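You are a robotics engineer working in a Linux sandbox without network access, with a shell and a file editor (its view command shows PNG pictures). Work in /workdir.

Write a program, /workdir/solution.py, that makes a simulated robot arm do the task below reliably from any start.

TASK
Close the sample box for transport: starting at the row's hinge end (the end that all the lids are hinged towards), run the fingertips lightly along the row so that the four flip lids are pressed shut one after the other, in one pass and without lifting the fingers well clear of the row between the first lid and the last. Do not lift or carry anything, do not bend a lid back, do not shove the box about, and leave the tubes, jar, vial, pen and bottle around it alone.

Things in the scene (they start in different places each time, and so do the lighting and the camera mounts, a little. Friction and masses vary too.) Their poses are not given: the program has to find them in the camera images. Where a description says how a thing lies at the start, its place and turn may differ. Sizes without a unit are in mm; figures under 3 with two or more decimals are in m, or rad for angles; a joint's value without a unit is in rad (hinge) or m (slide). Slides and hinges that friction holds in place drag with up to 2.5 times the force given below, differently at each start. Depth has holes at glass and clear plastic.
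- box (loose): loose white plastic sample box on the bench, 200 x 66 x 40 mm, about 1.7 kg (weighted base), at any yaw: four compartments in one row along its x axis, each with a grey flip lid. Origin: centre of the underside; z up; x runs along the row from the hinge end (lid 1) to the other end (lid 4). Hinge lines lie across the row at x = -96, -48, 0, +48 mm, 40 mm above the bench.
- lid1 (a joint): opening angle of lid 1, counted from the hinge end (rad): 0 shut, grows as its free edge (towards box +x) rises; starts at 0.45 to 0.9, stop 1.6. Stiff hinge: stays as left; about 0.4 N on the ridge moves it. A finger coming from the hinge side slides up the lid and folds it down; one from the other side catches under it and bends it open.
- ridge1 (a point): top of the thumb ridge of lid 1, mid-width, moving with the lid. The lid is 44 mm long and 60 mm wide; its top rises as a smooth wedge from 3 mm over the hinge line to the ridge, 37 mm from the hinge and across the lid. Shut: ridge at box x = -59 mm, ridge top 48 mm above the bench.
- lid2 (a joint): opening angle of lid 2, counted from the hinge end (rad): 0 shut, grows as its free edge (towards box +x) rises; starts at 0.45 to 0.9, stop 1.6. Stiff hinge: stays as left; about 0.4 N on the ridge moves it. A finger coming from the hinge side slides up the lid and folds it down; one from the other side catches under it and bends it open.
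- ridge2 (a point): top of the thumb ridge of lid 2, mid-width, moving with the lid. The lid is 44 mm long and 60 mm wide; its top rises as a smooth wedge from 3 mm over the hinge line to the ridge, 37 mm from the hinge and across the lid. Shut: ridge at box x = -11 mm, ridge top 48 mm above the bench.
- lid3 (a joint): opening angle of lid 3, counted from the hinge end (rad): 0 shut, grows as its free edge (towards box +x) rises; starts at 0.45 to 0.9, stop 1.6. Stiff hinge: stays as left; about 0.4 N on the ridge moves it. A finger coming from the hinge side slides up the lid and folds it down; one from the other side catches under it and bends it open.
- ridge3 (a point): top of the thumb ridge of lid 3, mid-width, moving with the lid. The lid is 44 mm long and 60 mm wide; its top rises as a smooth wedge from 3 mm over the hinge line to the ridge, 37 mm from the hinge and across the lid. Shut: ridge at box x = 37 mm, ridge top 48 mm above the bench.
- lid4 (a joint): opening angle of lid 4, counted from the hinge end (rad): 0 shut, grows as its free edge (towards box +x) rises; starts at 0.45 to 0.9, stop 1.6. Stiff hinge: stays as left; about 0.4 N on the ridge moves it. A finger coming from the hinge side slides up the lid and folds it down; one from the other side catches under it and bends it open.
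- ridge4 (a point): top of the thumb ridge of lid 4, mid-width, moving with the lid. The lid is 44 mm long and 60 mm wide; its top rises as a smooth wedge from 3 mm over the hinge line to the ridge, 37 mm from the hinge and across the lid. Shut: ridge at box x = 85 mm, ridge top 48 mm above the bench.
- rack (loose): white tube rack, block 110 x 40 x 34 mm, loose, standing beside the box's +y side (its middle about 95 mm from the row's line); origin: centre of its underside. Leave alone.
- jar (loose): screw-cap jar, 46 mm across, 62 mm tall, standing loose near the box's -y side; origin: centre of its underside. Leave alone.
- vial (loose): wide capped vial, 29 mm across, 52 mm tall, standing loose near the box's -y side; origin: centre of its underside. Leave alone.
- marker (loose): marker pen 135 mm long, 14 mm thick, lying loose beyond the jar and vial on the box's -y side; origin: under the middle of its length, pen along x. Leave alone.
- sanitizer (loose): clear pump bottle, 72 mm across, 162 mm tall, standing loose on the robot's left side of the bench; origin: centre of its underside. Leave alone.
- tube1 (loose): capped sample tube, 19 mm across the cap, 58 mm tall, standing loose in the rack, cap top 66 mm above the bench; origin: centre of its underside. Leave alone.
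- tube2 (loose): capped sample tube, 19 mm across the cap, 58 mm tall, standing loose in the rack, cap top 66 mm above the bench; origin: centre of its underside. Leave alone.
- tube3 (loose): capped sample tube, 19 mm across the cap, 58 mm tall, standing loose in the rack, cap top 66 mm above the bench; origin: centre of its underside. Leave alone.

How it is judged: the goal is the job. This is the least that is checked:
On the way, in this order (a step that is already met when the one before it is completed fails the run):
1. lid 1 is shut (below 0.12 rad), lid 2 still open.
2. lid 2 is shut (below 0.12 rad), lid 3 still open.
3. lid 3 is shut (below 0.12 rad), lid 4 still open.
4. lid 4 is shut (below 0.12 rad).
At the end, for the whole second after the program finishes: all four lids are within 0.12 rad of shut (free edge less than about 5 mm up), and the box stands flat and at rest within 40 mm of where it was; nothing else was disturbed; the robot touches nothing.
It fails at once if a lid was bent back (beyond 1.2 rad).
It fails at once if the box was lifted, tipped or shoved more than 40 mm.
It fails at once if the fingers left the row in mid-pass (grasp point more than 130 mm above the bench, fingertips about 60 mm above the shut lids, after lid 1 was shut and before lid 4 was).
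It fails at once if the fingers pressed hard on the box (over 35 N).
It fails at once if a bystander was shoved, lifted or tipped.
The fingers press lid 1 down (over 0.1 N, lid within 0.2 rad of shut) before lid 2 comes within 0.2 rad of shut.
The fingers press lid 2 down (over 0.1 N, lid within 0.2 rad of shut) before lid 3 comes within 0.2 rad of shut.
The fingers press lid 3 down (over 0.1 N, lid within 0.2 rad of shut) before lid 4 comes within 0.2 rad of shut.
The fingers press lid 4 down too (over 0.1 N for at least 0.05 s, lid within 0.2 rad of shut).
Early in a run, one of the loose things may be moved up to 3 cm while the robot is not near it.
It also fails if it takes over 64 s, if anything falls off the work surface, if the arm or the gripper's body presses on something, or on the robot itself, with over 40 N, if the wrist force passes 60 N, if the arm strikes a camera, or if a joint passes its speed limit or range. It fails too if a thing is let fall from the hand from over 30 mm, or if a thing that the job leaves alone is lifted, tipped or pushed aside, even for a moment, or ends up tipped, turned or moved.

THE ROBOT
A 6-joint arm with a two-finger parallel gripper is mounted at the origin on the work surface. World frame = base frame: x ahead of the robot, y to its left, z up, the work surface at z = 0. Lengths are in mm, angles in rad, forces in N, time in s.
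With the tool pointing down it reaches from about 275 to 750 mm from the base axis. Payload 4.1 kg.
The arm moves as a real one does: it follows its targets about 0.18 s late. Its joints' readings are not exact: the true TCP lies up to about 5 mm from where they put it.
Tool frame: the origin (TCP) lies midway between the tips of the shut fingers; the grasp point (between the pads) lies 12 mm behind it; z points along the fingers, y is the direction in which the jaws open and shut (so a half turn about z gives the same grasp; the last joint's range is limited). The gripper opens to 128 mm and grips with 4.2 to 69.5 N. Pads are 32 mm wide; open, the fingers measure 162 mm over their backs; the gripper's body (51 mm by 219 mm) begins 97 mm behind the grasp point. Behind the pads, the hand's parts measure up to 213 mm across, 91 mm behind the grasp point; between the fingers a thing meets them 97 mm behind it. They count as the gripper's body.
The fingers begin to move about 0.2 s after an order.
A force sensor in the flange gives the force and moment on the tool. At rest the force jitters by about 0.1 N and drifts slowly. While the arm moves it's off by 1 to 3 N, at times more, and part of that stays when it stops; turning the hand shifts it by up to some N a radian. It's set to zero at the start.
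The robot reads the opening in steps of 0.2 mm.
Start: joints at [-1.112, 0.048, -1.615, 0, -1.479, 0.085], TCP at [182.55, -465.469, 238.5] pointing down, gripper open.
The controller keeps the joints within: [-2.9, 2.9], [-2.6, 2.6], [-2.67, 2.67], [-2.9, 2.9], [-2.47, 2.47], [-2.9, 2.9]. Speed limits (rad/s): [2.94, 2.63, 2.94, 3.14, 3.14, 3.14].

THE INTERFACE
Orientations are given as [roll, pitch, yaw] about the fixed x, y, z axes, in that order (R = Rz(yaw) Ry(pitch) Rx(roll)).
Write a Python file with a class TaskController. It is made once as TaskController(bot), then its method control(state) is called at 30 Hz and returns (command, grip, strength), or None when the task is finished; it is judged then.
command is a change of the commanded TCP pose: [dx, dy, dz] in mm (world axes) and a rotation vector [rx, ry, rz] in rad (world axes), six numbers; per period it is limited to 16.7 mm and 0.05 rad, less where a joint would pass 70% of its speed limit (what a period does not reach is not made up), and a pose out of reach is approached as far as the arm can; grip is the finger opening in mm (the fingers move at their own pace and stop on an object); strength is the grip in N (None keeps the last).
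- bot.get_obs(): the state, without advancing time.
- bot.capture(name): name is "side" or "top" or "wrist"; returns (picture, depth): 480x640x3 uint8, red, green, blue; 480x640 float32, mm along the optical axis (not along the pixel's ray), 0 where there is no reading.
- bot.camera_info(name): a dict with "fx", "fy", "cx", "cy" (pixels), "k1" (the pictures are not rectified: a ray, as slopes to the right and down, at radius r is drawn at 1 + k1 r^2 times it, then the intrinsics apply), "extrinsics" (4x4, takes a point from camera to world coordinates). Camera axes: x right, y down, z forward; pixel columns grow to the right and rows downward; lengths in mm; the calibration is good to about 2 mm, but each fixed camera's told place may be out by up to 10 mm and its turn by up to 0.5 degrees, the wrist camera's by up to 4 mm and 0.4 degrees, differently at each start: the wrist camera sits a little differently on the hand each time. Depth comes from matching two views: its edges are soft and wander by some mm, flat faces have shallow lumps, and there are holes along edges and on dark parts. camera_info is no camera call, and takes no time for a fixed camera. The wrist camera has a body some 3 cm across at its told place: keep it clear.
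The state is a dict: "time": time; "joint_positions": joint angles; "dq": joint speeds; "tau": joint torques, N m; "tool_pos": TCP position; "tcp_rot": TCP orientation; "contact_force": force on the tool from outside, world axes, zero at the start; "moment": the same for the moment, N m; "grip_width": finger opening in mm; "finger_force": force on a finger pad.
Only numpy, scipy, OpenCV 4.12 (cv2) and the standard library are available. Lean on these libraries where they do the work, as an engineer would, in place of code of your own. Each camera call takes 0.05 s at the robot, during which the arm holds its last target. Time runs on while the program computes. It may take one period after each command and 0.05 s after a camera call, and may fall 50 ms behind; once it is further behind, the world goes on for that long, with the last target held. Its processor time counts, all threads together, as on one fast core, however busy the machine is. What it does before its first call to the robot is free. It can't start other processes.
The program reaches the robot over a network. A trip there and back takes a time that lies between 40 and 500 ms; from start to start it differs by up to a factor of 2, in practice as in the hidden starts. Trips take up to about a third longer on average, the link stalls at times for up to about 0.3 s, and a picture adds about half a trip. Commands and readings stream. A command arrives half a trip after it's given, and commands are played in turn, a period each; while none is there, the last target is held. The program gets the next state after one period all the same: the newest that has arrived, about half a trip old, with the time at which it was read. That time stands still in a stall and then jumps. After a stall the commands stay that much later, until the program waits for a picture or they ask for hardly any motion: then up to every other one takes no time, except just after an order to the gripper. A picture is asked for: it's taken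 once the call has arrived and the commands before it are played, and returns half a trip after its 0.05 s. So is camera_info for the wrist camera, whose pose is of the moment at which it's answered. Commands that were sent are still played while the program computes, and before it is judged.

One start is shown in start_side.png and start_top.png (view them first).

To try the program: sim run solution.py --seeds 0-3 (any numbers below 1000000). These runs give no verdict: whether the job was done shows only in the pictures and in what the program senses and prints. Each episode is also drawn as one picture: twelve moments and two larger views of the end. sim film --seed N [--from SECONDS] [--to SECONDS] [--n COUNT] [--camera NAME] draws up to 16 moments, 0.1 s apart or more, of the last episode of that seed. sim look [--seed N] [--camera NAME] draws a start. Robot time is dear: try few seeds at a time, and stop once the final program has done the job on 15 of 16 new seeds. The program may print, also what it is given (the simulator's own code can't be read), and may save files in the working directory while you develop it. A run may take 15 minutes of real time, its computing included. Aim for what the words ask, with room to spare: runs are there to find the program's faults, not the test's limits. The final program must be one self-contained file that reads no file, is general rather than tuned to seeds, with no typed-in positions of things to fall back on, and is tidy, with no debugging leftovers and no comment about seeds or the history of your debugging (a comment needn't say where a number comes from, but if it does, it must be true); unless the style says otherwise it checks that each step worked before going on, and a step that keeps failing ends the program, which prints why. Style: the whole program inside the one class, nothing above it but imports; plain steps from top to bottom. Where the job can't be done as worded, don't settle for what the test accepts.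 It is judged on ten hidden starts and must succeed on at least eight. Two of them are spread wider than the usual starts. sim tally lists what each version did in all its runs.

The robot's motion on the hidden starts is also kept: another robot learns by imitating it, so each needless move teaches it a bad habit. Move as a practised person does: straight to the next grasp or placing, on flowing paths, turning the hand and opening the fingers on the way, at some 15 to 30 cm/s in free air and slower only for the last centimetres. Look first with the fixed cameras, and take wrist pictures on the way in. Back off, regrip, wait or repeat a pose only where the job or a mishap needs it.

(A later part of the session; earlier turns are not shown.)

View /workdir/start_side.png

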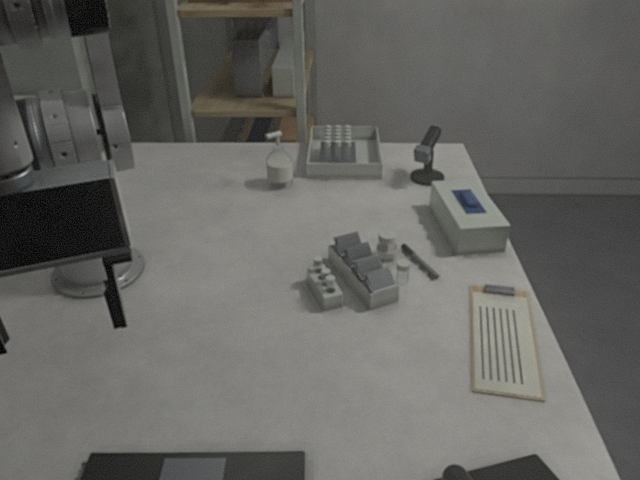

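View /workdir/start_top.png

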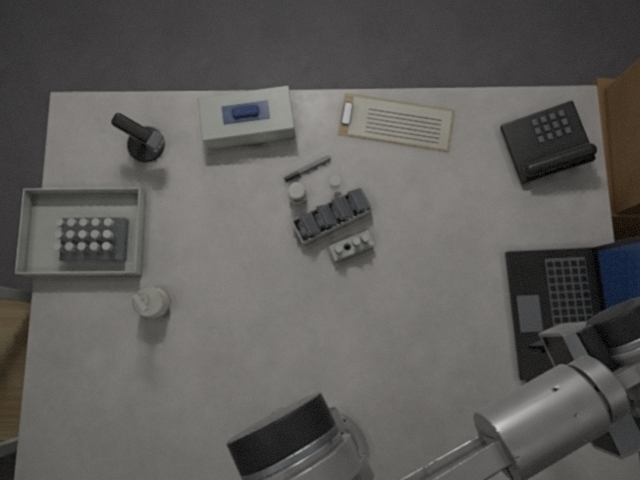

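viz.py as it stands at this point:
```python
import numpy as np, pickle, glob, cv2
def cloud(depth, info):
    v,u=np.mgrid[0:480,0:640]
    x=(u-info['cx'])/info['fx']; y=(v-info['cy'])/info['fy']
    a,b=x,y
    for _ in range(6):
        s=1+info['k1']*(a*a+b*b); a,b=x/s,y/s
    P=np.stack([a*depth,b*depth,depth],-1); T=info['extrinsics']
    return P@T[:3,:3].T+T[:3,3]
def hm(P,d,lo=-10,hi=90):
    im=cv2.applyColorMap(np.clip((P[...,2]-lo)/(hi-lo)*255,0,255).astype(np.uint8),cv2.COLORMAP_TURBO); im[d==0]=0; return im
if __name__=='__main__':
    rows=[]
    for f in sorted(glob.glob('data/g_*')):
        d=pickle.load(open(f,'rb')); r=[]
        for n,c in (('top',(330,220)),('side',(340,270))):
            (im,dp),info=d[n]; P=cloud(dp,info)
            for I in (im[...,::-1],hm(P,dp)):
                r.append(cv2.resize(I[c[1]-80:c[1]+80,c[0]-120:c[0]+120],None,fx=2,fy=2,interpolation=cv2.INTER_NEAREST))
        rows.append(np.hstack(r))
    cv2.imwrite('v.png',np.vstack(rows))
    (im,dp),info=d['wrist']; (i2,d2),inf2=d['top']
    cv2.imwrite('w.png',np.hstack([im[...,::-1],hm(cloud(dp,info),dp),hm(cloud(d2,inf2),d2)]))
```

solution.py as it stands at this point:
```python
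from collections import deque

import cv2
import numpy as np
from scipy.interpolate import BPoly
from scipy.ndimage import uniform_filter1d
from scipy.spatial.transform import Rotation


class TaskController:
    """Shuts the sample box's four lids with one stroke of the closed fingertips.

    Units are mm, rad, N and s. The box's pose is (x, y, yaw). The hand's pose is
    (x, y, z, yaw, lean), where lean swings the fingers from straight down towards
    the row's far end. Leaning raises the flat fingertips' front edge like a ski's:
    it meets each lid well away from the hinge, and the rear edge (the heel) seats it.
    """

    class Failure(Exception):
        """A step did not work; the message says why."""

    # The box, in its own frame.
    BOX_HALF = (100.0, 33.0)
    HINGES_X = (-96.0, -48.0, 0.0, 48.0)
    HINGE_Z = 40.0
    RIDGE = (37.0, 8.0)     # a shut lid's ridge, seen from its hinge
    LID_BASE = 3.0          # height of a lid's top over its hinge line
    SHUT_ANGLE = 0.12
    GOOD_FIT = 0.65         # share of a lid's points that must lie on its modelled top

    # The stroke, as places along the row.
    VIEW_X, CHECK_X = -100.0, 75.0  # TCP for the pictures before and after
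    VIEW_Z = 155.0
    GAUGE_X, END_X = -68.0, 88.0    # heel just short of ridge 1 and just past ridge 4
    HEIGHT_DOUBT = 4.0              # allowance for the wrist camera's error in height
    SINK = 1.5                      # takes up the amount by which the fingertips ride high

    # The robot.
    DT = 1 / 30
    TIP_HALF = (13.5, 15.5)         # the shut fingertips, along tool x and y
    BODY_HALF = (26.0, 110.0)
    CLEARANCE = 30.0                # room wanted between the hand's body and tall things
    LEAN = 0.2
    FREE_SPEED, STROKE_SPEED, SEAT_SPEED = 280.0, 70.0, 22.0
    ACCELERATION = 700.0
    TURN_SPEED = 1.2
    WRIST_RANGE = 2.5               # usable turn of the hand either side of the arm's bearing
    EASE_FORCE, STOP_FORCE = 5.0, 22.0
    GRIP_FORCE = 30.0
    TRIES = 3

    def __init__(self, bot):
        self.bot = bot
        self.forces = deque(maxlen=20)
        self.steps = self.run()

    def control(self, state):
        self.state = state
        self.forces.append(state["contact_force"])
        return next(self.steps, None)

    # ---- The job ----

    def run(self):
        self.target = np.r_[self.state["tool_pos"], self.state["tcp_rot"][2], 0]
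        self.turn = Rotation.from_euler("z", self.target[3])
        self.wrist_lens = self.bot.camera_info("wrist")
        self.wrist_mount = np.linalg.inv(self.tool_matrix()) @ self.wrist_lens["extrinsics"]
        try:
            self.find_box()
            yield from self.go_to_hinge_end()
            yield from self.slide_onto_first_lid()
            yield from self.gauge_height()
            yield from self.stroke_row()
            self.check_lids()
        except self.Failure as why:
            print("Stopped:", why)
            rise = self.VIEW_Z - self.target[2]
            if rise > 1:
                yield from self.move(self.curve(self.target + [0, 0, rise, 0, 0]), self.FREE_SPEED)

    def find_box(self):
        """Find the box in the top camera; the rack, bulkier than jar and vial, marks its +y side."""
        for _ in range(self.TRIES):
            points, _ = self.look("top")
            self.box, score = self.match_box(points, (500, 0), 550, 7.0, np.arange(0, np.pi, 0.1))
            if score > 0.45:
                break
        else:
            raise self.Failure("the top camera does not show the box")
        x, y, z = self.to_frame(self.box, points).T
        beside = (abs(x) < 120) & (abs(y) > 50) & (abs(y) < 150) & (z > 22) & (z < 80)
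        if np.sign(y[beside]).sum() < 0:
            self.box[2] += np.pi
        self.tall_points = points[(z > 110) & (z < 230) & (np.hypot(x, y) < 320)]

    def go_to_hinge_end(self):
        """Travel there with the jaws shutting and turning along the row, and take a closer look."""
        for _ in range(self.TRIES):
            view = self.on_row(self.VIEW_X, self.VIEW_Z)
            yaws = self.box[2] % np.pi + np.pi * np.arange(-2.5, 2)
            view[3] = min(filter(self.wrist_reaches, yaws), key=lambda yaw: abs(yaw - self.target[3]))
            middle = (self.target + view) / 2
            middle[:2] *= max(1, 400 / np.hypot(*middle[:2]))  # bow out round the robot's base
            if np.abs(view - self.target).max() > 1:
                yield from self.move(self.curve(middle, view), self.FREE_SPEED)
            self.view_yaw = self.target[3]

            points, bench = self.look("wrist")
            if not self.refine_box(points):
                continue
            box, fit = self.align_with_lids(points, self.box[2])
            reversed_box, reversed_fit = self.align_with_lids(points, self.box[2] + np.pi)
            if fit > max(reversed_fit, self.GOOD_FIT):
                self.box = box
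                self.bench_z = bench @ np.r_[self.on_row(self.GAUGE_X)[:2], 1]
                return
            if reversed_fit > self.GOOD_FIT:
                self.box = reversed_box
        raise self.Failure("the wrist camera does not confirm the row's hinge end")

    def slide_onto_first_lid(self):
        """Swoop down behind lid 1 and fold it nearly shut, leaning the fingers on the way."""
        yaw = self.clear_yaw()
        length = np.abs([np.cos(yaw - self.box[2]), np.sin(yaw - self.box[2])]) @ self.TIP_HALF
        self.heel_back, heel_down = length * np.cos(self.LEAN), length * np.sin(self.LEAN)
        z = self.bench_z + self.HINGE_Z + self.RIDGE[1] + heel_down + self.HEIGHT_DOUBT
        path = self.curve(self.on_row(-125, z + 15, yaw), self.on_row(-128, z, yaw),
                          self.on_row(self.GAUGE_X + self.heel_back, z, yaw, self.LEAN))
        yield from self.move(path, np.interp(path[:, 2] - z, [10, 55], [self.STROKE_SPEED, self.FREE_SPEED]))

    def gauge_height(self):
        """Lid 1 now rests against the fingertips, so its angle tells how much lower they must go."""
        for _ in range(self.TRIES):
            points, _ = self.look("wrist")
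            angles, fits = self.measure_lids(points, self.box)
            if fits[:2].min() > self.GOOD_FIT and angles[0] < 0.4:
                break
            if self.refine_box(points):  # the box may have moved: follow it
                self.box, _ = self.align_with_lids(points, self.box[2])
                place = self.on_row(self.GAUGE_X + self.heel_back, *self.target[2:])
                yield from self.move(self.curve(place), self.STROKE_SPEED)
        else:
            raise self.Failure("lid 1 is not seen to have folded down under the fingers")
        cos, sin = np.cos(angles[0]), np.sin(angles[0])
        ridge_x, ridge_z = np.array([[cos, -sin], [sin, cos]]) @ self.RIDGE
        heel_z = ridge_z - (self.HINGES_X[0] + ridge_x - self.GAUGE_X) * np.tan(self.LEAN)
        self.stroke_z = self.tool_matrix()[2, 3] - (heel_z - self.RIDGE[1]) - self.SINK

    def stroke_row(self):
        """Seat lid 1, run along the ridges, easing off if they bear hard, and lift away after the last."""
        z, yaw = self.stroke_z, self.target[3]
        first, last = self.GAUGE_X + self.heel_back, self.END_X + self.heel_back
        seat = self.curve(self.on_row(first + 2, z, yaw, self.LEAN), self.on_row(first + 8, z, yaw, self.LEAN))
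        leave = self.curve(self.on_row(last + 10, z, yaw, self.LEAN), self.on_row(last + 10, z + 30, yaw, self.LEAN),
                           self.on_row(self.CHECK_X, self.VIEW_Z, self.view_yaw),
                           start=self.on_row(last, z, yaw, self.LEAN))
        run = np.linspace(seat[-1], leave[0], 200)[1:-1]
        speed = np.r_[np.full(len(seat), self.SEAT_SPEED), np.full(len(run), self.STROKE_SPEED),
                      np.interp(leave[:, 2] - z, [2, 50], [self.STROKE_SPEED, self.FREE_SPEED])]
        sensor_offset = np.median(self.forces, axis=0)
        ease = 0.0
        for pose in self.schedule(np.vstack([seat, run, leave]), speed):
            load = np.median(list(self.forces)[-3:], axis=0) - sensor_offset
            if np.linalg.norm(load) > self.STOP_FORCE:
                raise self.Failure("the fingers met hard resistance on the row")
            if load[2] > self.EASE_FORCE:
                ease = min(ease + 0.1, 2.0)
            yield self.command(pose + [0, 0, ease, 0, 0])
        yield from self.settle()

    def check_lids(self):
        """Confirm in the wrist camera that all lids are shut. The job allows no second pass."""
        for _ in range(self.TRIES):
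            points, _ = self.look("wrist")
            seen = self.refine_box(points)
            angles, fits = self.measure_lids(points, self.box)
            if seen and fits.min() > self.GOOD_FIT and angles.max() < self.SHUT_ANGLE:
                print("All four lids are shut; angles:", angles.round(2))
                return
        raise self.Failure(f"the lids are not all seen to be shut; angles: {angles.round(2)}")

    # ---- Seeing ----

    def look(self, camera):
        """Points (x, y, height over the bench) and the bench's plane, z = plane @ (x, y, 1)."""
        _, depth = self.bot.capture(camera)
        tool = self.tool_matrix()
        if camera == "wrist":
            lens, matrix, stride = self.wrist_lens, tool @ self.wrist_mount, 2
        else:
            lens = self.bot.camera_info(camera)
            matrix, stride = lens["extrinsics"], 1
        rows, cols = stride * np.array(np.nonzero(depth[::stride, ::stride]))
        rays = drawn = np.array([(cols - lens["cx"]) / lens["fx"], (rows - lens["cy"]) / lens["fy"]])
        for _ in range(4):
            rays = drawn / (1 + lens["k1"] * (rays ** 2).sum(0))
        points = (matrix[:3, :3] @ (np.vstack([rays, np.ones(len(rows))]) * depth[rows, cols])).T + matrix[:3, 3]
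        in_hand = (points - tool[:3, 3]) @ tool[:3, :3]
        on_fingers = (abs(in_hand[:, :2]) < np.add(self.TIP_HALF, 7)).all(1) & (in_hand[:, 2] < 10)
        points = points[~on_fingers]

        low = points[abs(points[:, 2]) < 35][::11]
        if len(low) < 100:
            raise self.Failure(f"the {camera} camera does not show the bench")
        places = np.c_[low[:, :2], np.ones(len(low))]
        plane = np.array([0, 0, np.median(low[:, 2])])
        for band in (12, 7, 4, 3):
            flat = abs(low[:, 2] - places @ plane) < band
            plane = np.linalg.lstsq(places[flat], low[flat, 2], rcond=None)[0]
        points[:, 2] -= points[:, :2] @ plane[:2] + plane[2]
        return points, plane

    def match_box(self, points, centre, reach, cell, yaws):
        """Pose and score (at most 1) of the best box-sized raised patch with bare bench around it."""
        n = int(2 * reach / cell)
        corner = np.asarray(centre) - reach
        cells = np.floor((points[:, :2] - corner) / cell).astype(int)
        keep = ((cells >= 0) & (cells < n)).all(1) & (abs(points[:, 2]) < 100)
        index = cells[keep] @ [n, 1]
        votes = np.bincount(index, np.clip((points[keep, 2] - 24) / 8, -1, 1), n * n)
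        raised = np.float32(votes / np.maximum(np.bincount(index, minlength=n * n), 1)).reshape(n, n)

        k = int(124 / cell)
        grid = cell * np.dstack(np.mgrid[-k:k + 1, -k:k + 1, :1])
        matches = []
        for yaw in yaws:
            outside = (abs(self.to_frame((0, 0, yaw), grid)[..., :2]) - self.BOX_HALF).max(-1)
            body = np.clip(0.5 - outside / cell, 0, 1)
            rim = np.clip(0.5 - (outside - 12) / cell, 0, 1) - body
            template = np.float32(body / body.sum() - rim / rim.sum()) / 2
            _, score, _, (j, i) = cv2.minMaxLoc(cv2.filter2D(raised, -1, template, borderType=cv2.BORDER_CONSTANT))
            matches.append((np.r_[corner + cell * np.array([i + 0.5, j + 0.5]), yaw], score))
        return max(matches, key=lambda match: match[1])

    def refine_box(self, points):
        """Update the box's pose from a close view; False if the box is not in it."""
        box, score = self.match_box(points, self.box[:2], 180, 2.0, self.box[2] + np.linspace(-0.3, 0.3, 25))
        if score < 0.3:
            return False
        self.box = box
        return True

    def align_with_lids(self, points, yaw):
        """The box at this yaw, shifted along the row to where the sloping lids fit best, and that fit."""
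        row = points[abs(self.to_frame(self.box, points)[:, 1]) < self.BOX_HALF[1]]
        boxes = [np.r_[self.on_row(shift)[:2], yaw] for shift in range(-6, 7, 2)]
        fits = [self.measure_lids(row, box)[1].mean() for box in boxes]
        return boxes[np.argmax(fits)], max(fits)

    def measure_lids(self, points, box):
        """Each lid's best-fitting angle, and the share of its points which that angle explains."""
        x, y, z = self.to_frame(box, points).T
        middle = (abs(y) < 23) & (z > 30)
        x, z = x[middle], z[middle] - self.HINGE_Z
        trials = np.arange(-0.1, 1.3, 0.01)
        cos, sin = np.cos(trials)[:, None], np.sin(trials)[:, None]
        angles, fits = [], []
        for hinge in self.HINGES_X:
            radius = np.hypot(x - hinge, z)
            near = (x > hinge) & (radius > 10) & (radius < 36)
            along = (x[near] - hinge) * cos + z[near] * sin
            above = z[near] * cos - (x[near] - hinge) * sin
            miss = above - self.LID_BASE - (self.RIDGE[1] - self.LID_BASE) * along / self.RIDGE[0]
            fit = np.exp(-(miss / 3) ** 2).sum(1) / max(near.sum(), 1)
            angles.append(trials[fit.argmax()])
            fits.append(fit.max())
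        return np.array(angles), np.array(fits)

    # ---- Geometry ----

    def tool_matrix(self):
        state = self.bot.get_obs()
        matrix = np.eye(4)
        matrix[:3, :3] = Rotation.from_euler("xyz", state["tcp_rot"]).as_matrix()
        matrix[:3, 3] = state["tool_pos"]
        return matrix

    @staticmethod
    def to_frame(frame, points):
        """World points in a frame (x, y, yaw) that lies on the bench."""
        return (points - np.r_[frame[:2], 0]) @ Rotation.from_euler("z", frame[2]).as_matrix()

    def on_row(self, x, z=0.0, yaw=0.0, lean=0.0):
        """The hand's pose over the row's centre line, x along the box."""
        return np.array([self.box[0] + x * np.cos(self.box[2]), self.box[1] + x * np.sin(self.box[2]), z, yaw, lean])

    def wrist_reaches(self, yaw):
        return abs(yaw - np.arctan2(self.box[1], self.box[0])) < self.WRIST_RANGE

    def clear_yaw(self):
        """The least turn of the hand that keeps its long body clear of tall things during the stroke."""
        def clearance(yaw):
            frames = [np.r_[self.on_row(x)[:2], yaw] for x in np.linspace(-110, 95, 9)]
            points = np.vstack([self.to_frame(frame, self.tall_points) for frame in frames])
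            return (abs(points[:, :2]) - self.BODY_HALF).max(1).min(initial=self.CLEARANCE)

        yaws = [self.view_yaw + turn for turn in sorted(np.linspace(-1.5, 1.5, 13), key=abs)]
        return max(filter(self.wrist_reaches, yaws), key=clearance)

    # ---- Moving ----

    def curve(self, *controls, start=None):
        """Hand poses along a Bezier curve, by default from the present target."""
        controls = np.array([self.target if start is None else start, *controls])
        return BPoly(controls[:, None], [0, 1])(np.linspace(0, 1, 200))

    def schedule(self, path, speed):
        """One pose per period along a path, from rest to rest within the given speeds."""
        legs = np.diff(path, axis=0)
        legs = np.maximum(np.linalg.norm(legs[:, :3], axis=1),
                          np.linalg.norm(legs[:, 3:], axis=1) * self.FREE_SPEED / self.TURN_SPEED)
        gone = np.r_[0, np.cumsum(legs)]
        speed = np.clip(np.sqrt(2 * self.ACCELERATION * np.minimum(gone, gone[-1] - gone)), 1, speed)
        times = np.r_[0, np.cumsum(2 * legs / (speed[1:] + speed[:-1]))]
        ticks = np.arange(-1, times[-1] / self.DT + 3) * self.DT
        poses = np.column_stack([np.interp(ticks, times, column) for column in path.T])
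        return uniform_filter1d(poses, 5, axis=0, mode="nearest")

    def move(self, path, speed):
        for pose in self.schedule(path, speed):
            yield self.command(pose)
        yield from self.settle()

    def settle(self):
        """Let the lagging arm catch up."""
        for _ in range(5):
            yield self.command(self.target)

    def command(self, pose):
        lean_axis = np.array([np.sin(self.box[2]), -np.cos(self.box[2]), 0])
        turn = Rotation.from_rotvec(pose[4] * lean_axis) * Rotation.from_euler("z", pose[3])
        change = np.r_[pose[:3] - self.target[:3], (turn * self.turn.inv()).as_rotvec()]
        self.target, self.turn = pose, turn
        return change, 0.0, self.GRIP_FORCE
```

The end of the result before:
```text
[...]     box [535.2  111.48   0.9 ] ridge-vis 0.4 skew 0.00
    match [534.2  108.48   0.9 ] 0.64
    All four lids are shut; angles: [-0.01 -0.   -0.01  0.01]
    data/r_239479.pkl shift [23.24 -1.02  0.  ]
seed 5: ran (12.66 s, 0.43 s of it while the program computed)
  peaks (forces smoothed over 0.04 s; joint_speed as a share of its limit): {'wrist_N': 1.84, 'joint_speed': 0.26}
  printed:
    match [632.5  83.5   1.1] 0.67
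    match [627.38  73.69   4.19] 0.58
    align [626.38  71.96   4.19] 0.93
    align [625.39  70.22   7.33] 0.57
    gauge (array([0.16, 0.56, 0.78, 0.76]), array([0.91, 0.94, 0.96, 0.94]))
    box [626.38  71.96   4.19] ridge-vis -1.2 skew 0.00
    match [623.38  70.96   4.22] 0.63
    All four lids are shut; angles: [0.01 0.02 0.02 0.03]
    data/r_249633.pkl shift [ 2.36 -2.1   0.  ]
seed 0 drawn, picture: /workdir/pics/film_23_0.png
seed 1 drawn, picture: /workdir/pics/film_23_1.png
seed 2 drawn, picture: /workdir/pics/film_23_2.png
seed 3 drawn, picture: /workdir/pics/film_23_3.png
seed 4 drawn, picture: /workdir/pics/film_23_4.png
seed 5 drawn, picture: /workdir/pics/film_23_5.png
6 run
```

```bash
cd /workdir; python3 - <<'E'
s=open('solution.py').read()
def rep(a,b):
    global s
    assert s.count(a)==1,a
    s=s.replace(a,b)
rep("range(-6, 7, 2)","range(-10, 11, 2)")
rep("(12, 7, 4, 3)","(12, 7, 4, 3, 2, 1.5)")
rep('''The job allows no second pass."""
''','''The job allows no second pass."""
        before = self.box[:2]
''')
rep('''print("All four lids are shut; angles:", angles.round(2))''','''shift = np.linalg.norm(self.box[:2] - before)
                print(f"All four lids are shut; angles: {angles.round(2)}; the box moved {shift:.0f} mm")''')
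open('solution.py','w').write(s)
E
sim run solution.py --seeds 100-107
```

```text
seed 100: ran (12.26 s, 0.28 s of it while the program computed)
  peaks (forces smoothed over 0.04 s; joint_speed as a share of its limit): {'wrist_N': 7.31, 'joint_speed': 0.23}
  printed:
    All four lids are shut; angles: [-0.    0.01 -0.    0.01]; the box moved 3 mm
seed 101: ran (14.0 s, 0.54 s of it while the program computed)
  peaks (forces smoothed over 0.04 s; joint_speed as a share of its limit): {'wrist_N': 8.26, 'joint_speed': 0.2}
  printed:
    Stopped: the lids are not all seen to be shut; angles: [-0.    0.01 -0.    0.39]
seed 102: ran (12.32 s, 0.5 s of it while the program computed)
  peaks (forces smoothed over 0.04 s; joint_speed as a share of its limit): {'wrist_N': 1.62, 'joint_speed': 0.3}
  printed:
    All four lids are shut; angles: [-0.    0.01  0.01  0.01]; the box moved 1 mm
seed 103: ran (13.77 s, 0.61 s of it while the program computed)
  peaks (forces smoothed over 0.04 s; joint_speed as a share of its limit): {'wrist_N': 9.2, 'joint_speed': 0.34}
  printed:
    Stopped: the lids are not all seen to be shut; angles: [-0.08 -0.07 -0.03  0.17]
seed 104: ran (13.32 s, 0.59 s of it while the program computed)
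  peaks (forces smoothed over 0.04 s; joint_speed as a share of its limit): {'wrist_N': 7.77, 'joint_speed': 0.36}
  printed:
    Stopped: the lids are not all seen to be shut; angles: [-0.07 -0.07 -0.    0.48]
seed 105: ran (12.3 s, 0.31 s of it while the program computed)
  peaks (forces smoothed over 0.04 s; joint_speed as a share of its limit): {'wrist_N': 2.08, 'joint_speed': 0.24}
  printed:
    All four lids are shut; angles: [0.03 0.04 0.04 0.03]; the box moved 5 mm
seed 106: ran (12.7 s, 0.57 s of it while the program computed)
  peaks (forces smoothed over 0.04 s; joint_speed as a share of its limit): {'wrist_N': 7.89, 'joint_speed': 0.2}
  printed:
    Stopped: the lids are not all seen to be shut; angles: [-0.02  0.31  0.64  0.56]
seed 107: ran (12.25 s, 0.44 s of it while the program computed)
  peaks (forces smoothed over 0.04 s; joint_speed as a share of its limit): {'wrist_N': 2.45, 'joint_speed': 0.25}
  printed:
    All four lids are shut; angles: [0.01 0.02 0.02 0.04]; the box moved 4 mm
seed 100 drawn, picture: /workdir/pics/film_31_100.png
seed 101 drawn, picture: /workdir/pics/film_31_101.png
seed 102 drawn, picture: /workdir/pics/film_31_102.png
seed 103 drawn, picture: /workdir/pics/film_31_103.png
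seed 104 drawn, picture: /workdir/pics/film_31_104.png
seed 105 drawn, picture: /workdir/pics/film_31_105.png
seed 106 drawn, picture: /workdir/pics/film_31_106.png
seed 107 drawn, picture: /workdir/pics/film_31_107.png
8 run
```

View /workdir/pics/film_31_106.png

```bash
cd /workdir; cat solution.py tail.txt > dbg.py; (sim run dbg.py --seeds 103-104; sim run dbg.py --seeds 106) | tee o.txt; python3 plot.py $(grep -o 'data/r_.*pkl' o.txt); sim tally
```

View /workdir/v.png

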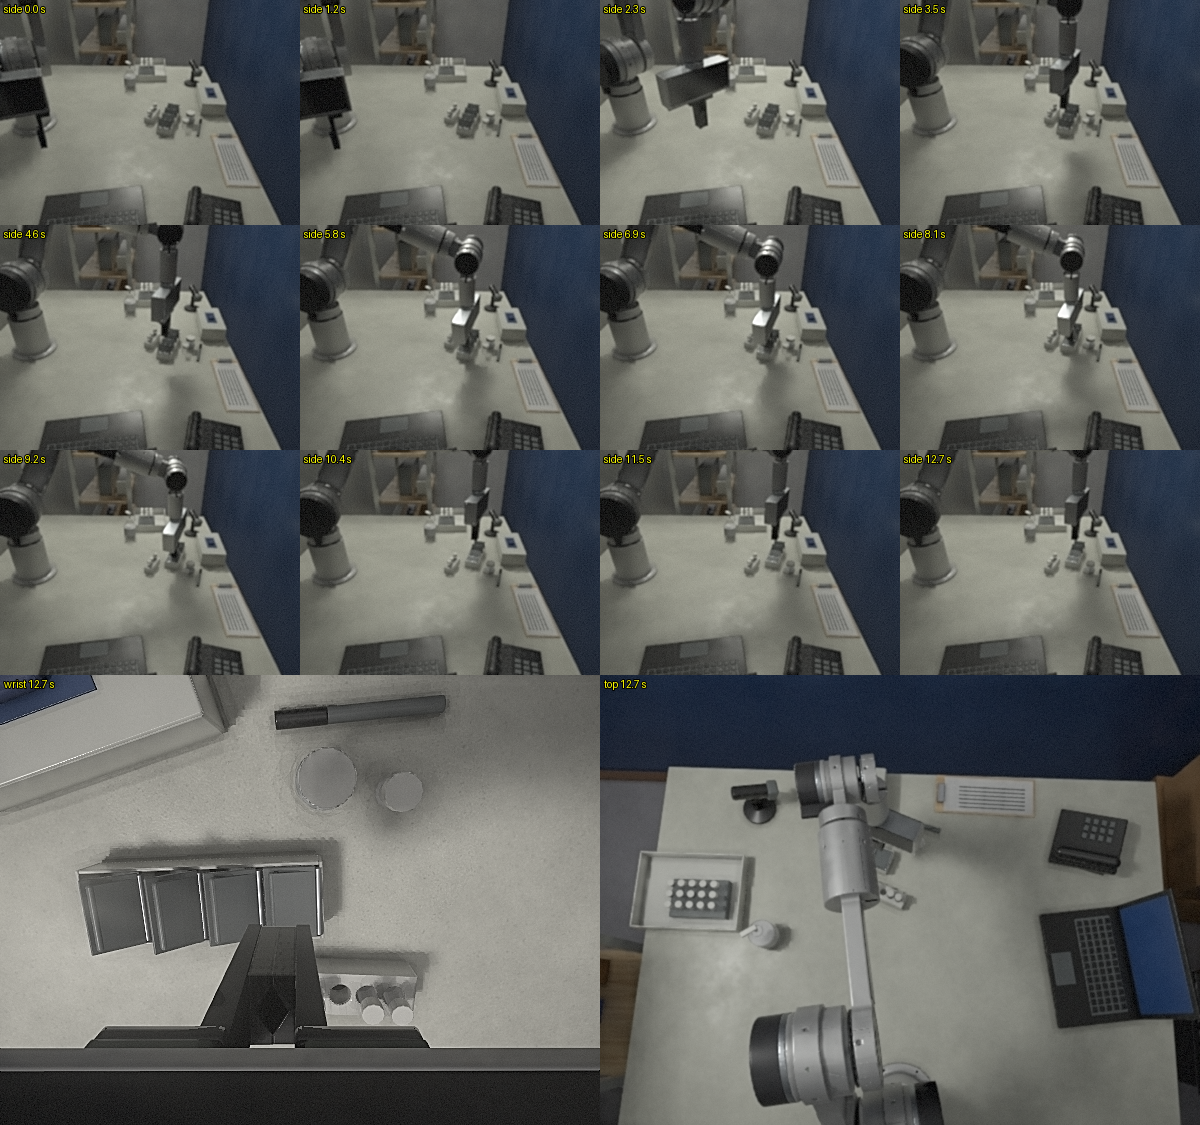

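```text
seed 103: ran (13.68 s, 0.51 s of it while the program computed)
  peaks (forces smoothed over 0.04 s; joint_speed as a share of its limit): {'wrist_N': 9.16, 'joint_speed': 0.34}
  printed:
    match [506.5  76.5   2.8] 0.77
    match [501.5   55.5    5.89] 0.62
    align [501.5   55.5    5.89] 0.93
    align [508.89  52.45   9.03] 0.59
    gauge (array([0.15, 0.82, 0.49, 0.52]), array([0.93, 0.96, 0.94, 0.92]))
    box [501.5   55.5    5.89] ridge-vis -0.8 skew 0.00
    match [548.5   34.5    5.89] 0.62
    match [551.5   35.5    5.89] 0.62
    match [552.5   34.5    5.89] 0.62
    Stopped: the lids are not all seen to be shut; angles: [-0.07 -0.06  0.01  0.23]
    data/r_259052.pkl shift [55.15  0.05  0.  ]
seed 104: ran (13.36 s, 0.64 s of it while the program computed)
  peaks (forces smoothed over 0.04 s; joint_speed as a share of its limit): {'wrist_N': 7.65, 'joint_speed': 0.36}
  printed:
    match [520.5  55.5   2.6] 0.75
    match [529.5   46.5    5.72] 0.55
    align [531.19  45.43   5.72] 0.93
    align [529.5   46.5    8.86] 0.69
    gauge (array([0.19, 0.5 , 0.78, 0.91]), array([0.96, 0.92, 0.93, 0.91]))
    box [531.19  45.43   5.72] ridge-vis -2.2 skew 0.00
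    match [568.19  22.43   5.72] 0.63
    match [571.19  21.43   5.72] 0.63
    match [570.19  22.43   5.72] 0.62
    Stopped: the lids are not all seen to be shut; angles: [-0.09 -0.09 -0.05  0.26]
    data/r_272115.pkl shift [45.25  1.53  0.  ]
seed 103 drawn, picture: /workdir/pics/film_33_103.png
seed 104 drawn, picture: /workdir/pics/film_33_104.png
2 run
seed 106: ran (12.79 s, 0.6 s of it while the program computed)
  peaks (forces smoothed over 0.04 s; joint_speed as a share of its limit): {'wrist_N': 7.65, 'joint_speed': 0.2}
  printed:
    match [646.5  -0.5   1.2] 0.67
    match [643.5    2.5    1.25] 0.54
    align [643.5    2.5    1.25] 0.92
    align [644.76   6.3    4.39] 0.72
    gauge (array([0.23, 0.61, 0.68, 0.6 ]), array([0.92, 0.9 , 0.94, 0.92]))
    box [643.5    2.5    1.25] ridge-vis -3.8 skew 0.00
    match [684.5  133.5    1.23] 0.5
    match [687.5  138.5    1.25] 0.61
    match [686.5  137.5    1.23] 0.6
    Stopped: the lids are not all seen to be shut; angles: [-0.02  0.31  0.63  0.56]
    data/r_246143.pkl shift [141.67   1.76   0.  ]
seed 106 drawn, picture: /workdir/pics/film_34_106.png
1 run
version 1, grab.py: 6 runs, on seeds 0-5; peak wrist force 0 N, highest fall 0 mm, largest shift of a thing to be left alone 0 mm
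version 2, dbg.py: 2 runs, on seeds 0-1; peak wrist force 13 N, highest fall 0 mm, largest shift of a thing to be left alone 0 mm
version 3, dbg.py: 5 runs, on seeds 1-5; peak wrist force 20 N, highest fall 0 mm, largest shift of a thing to be left alone 11 mm
version 4, dbg.py: 4 runs, on seeds 1-4; peak wrist force 3 N, highest fall 0 mm, largest shift of a thing to be left alone 0 mm
version 5, fault.py: 6 runs, on seeds 0-5; peak wrist force 5 N, highest fall 0 mm, largest shift of a thing to be left alone 0 mm
version 6, solution.py as it stands: 8 runs, on seeds 100-107; peak wrist force 9 N, highest fall 0 mm, largest shift of a thing to be left alone 144 mm
version 7, dbg.py: 3 runs, on seeds 103-104,106; peak wrist force 9 N, highest fall 0 mm, largest shift of a thing to be left alone 144 mm
```

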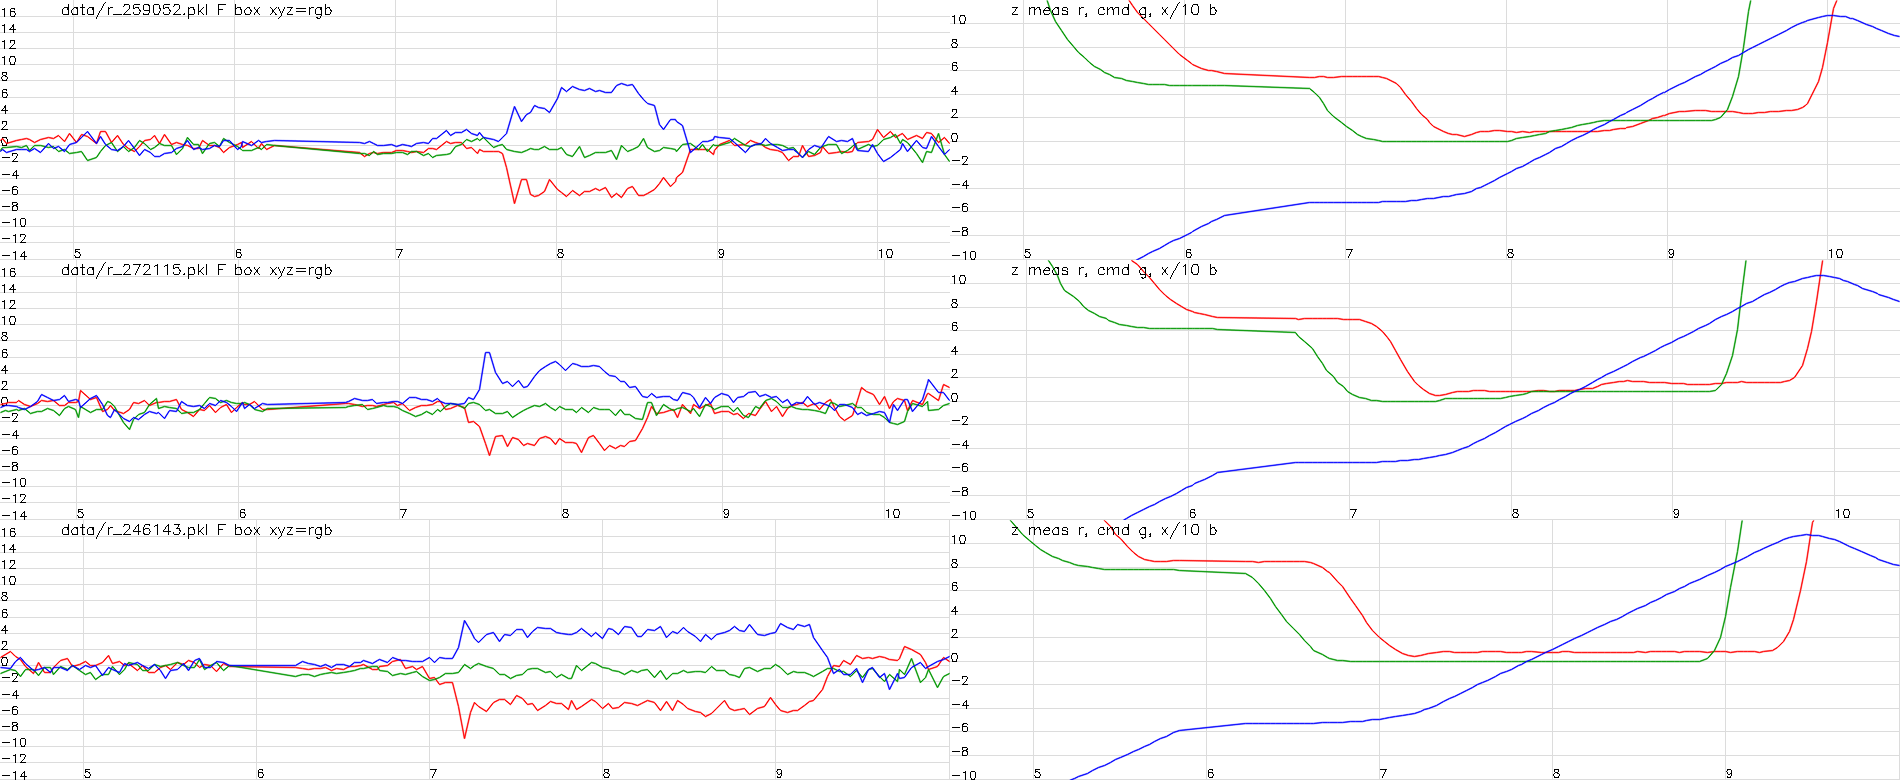

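```bash
cd /workdir; cat > an.py <<'E'
import pickle,glob,sys,numpy as np,cv2
from solution import *
from viz import cloud,hm
np.set_printoptions(precision=3,suppress=True,linewidth=200)
class B:
    def capture(s,n): return s.p[1]
    def get_obs(s): return s.p[2]
rows=[]
for f in sys.argv[1:]:
    d=pickle.load(open(f,'rb')); b=B(); c=TaskController(b); c.wrist_lens=d['lens']; c.wrist_mount=d['mount']; c.box=d['box']
    r=[];out=[]
    g=[p for p in d['pics'] if p[2]['tool_pos'][2]<100][-1]
    for p in (d['pics'][1],g,d['pics'][-1]):
        b.p=p; pts,pl=c.look('wrist')[:2]; dp=p[1][1]
        P=cloud(dp,dict(d['lens'],extrinsics=c.tool_matrix()@d['mount'])); P[...,2]-=P[...,:2]@pl[:2]+pl[2]
        r.append(cv2.resize(hm(P,dp,-3,3),None,fx=.5,fy=.5))
        Q=cloud(dp,dict(d['lens'],extrinsics=d['mount']))[dp>0]; q=Q[(Q[:,2]<-25)&(Q[:,2]>-70)&(abs(Q[:,0])<25)&(abs(Q[:,1])<40)]
        out+=[np.percentile(q[:,1],[5,95]).mean()]
        if p is g: ga=c.measure_lids(pts,c.box)[0][0]
    im=d['pics'][-1][1][0].mean(2)
    print(f,'finger y',np.array(out),'gauge',ga,'tilt',pl[:2]*1000)
    rows.append(np.hstack(r))
if len(rows)%2: rows.append(rows[0]*0)
cv2.imwrite('w.png',np.vstack([np.hstack(rows[i:i+2]) for i in range(0,len(rows),2)]))
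E
python3 an.py data/r_*
```

View /workdir/w.png

```text
data/r_237602.pkl finger y [-1.593 -1.303 -1.503] gauge 0.21999999999999983 tilt [-3.108 -1.44 ]
data/r_239479.pkl finger y [0.835 0.624 0.97 ] gauge -0.1 tilt [-5.432 -5.58 ]
data/r_246143.pkl finger y [1.557 1.287 1.387] gauge 0.22999999999999984 tilt [ 0.091 -1.666]
data/r_249633.pkl finger y [2.34  2.17  2.301] gauge 0.1599999999999999 tilt [-4.566 -3.562]
data/r_252538.pkl finger y [1.597 1.519 1.653] gauge 0.13999999999999987 tilt [-5.771 -4.637]
data/r_259052.pkl finger y [2.652 2.613 2.722] gauge 0.14999999999999988 tilt [-2.655 -3.039]
data/r_260055.pkl finger y [2.068 2.124 2.213] gauge 0.14999999999999988 tilt [ 1.422 -2.365]
data/r_265103.pkl finger y [0.902 0.696 0.898] gauge 0.8199999999999995 tilt [-2.303  0.798]
data/r_272115.pkl finger y [-0.117  0.    -0.07 ] gauge 0.18999999999999986 tilt [-5.864 -5.322]
```

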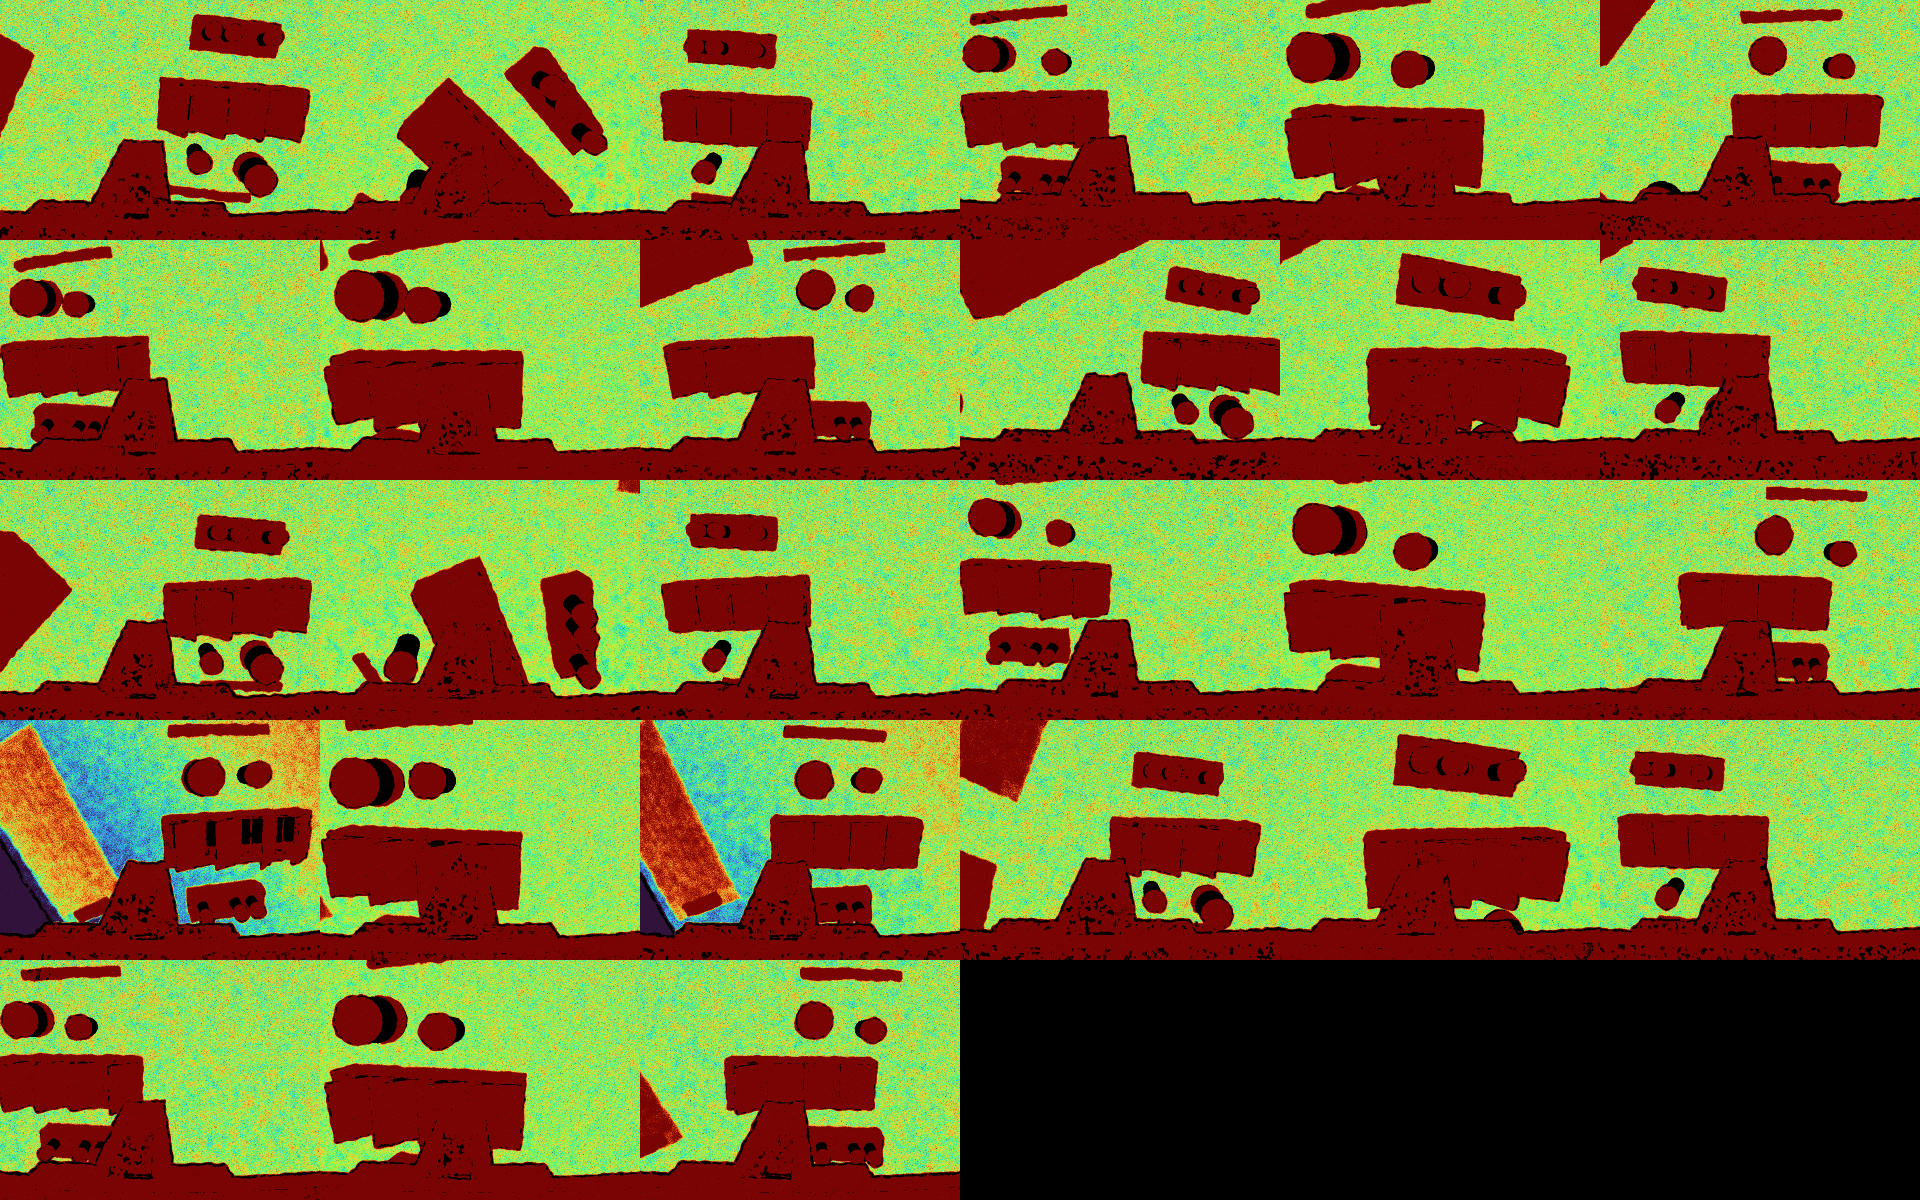

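```bash
cd /workdir; cat > prof.py <<'E'
import pickle,glob,sys,numpy as np,cv2
from solution import *
class B:
    def capture(s,n): return s.p[1]
    def get_obs(s): return s.p[2]
rows=[]
for f in sys.argv[1:]:
    d=pickle.load(open(f,'rb')); b=B(); c=TaskController(b); c.wrist_lens=d['lens']; c.wrist_mount=d['mount']; c.box=d['box']
    r=[]
    g=[p for p in d['pics'] if p[2]['tool_pos'][2]<100][-1]
    for p in (g,d['pics'][-1]):
        b.p=p; pts,pl=c.look('wrist')[:2]
        if p is not g: c.refine_box(pts);c.refine_box(pts)
        q=c.to_frame(c.box,pts); q=q[abs(q[:,1])<23]
        im=np.full((330,950,3),255,np.uint8); T=lambda x,z:(int((x+110)*4.3),int(330-(z-30)*7))
        for z in range(30,80,5): cv2.line(im,T(-110,z),T(110,z),(220,)*3)
        for x,_,z in q: cv2.circle(im,T(x,z),0,(0,0,0))
        A,F=c.measure_lids(pts,c.box)
        for h,a in zip(c.HINGES_X,A):
            for aa,col in((0,(0,200,0)),(a,(0,0,255))):
                e=[(h+x*np.cos(aa)-z*np.sin(aa),40+x*np.sin(aa)+z*np.cos(aa)) for x,z in((0,3),(37,8))]; cv2.line(im,T(*e[0]),T(*e[1]),col)
        cv2.putText(im,f+str(A.round(2))+str(F.round(2)),(5,14),0,.5,(255,0,0)); r.append(im)
    rows.append(np.hstack(r))
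cv2.imwrite('w.png',np.vstack(rows))
E
python3 prof.py data/r_{259052,272115,246143,249633}.pkl
```

View /workdir/w.png

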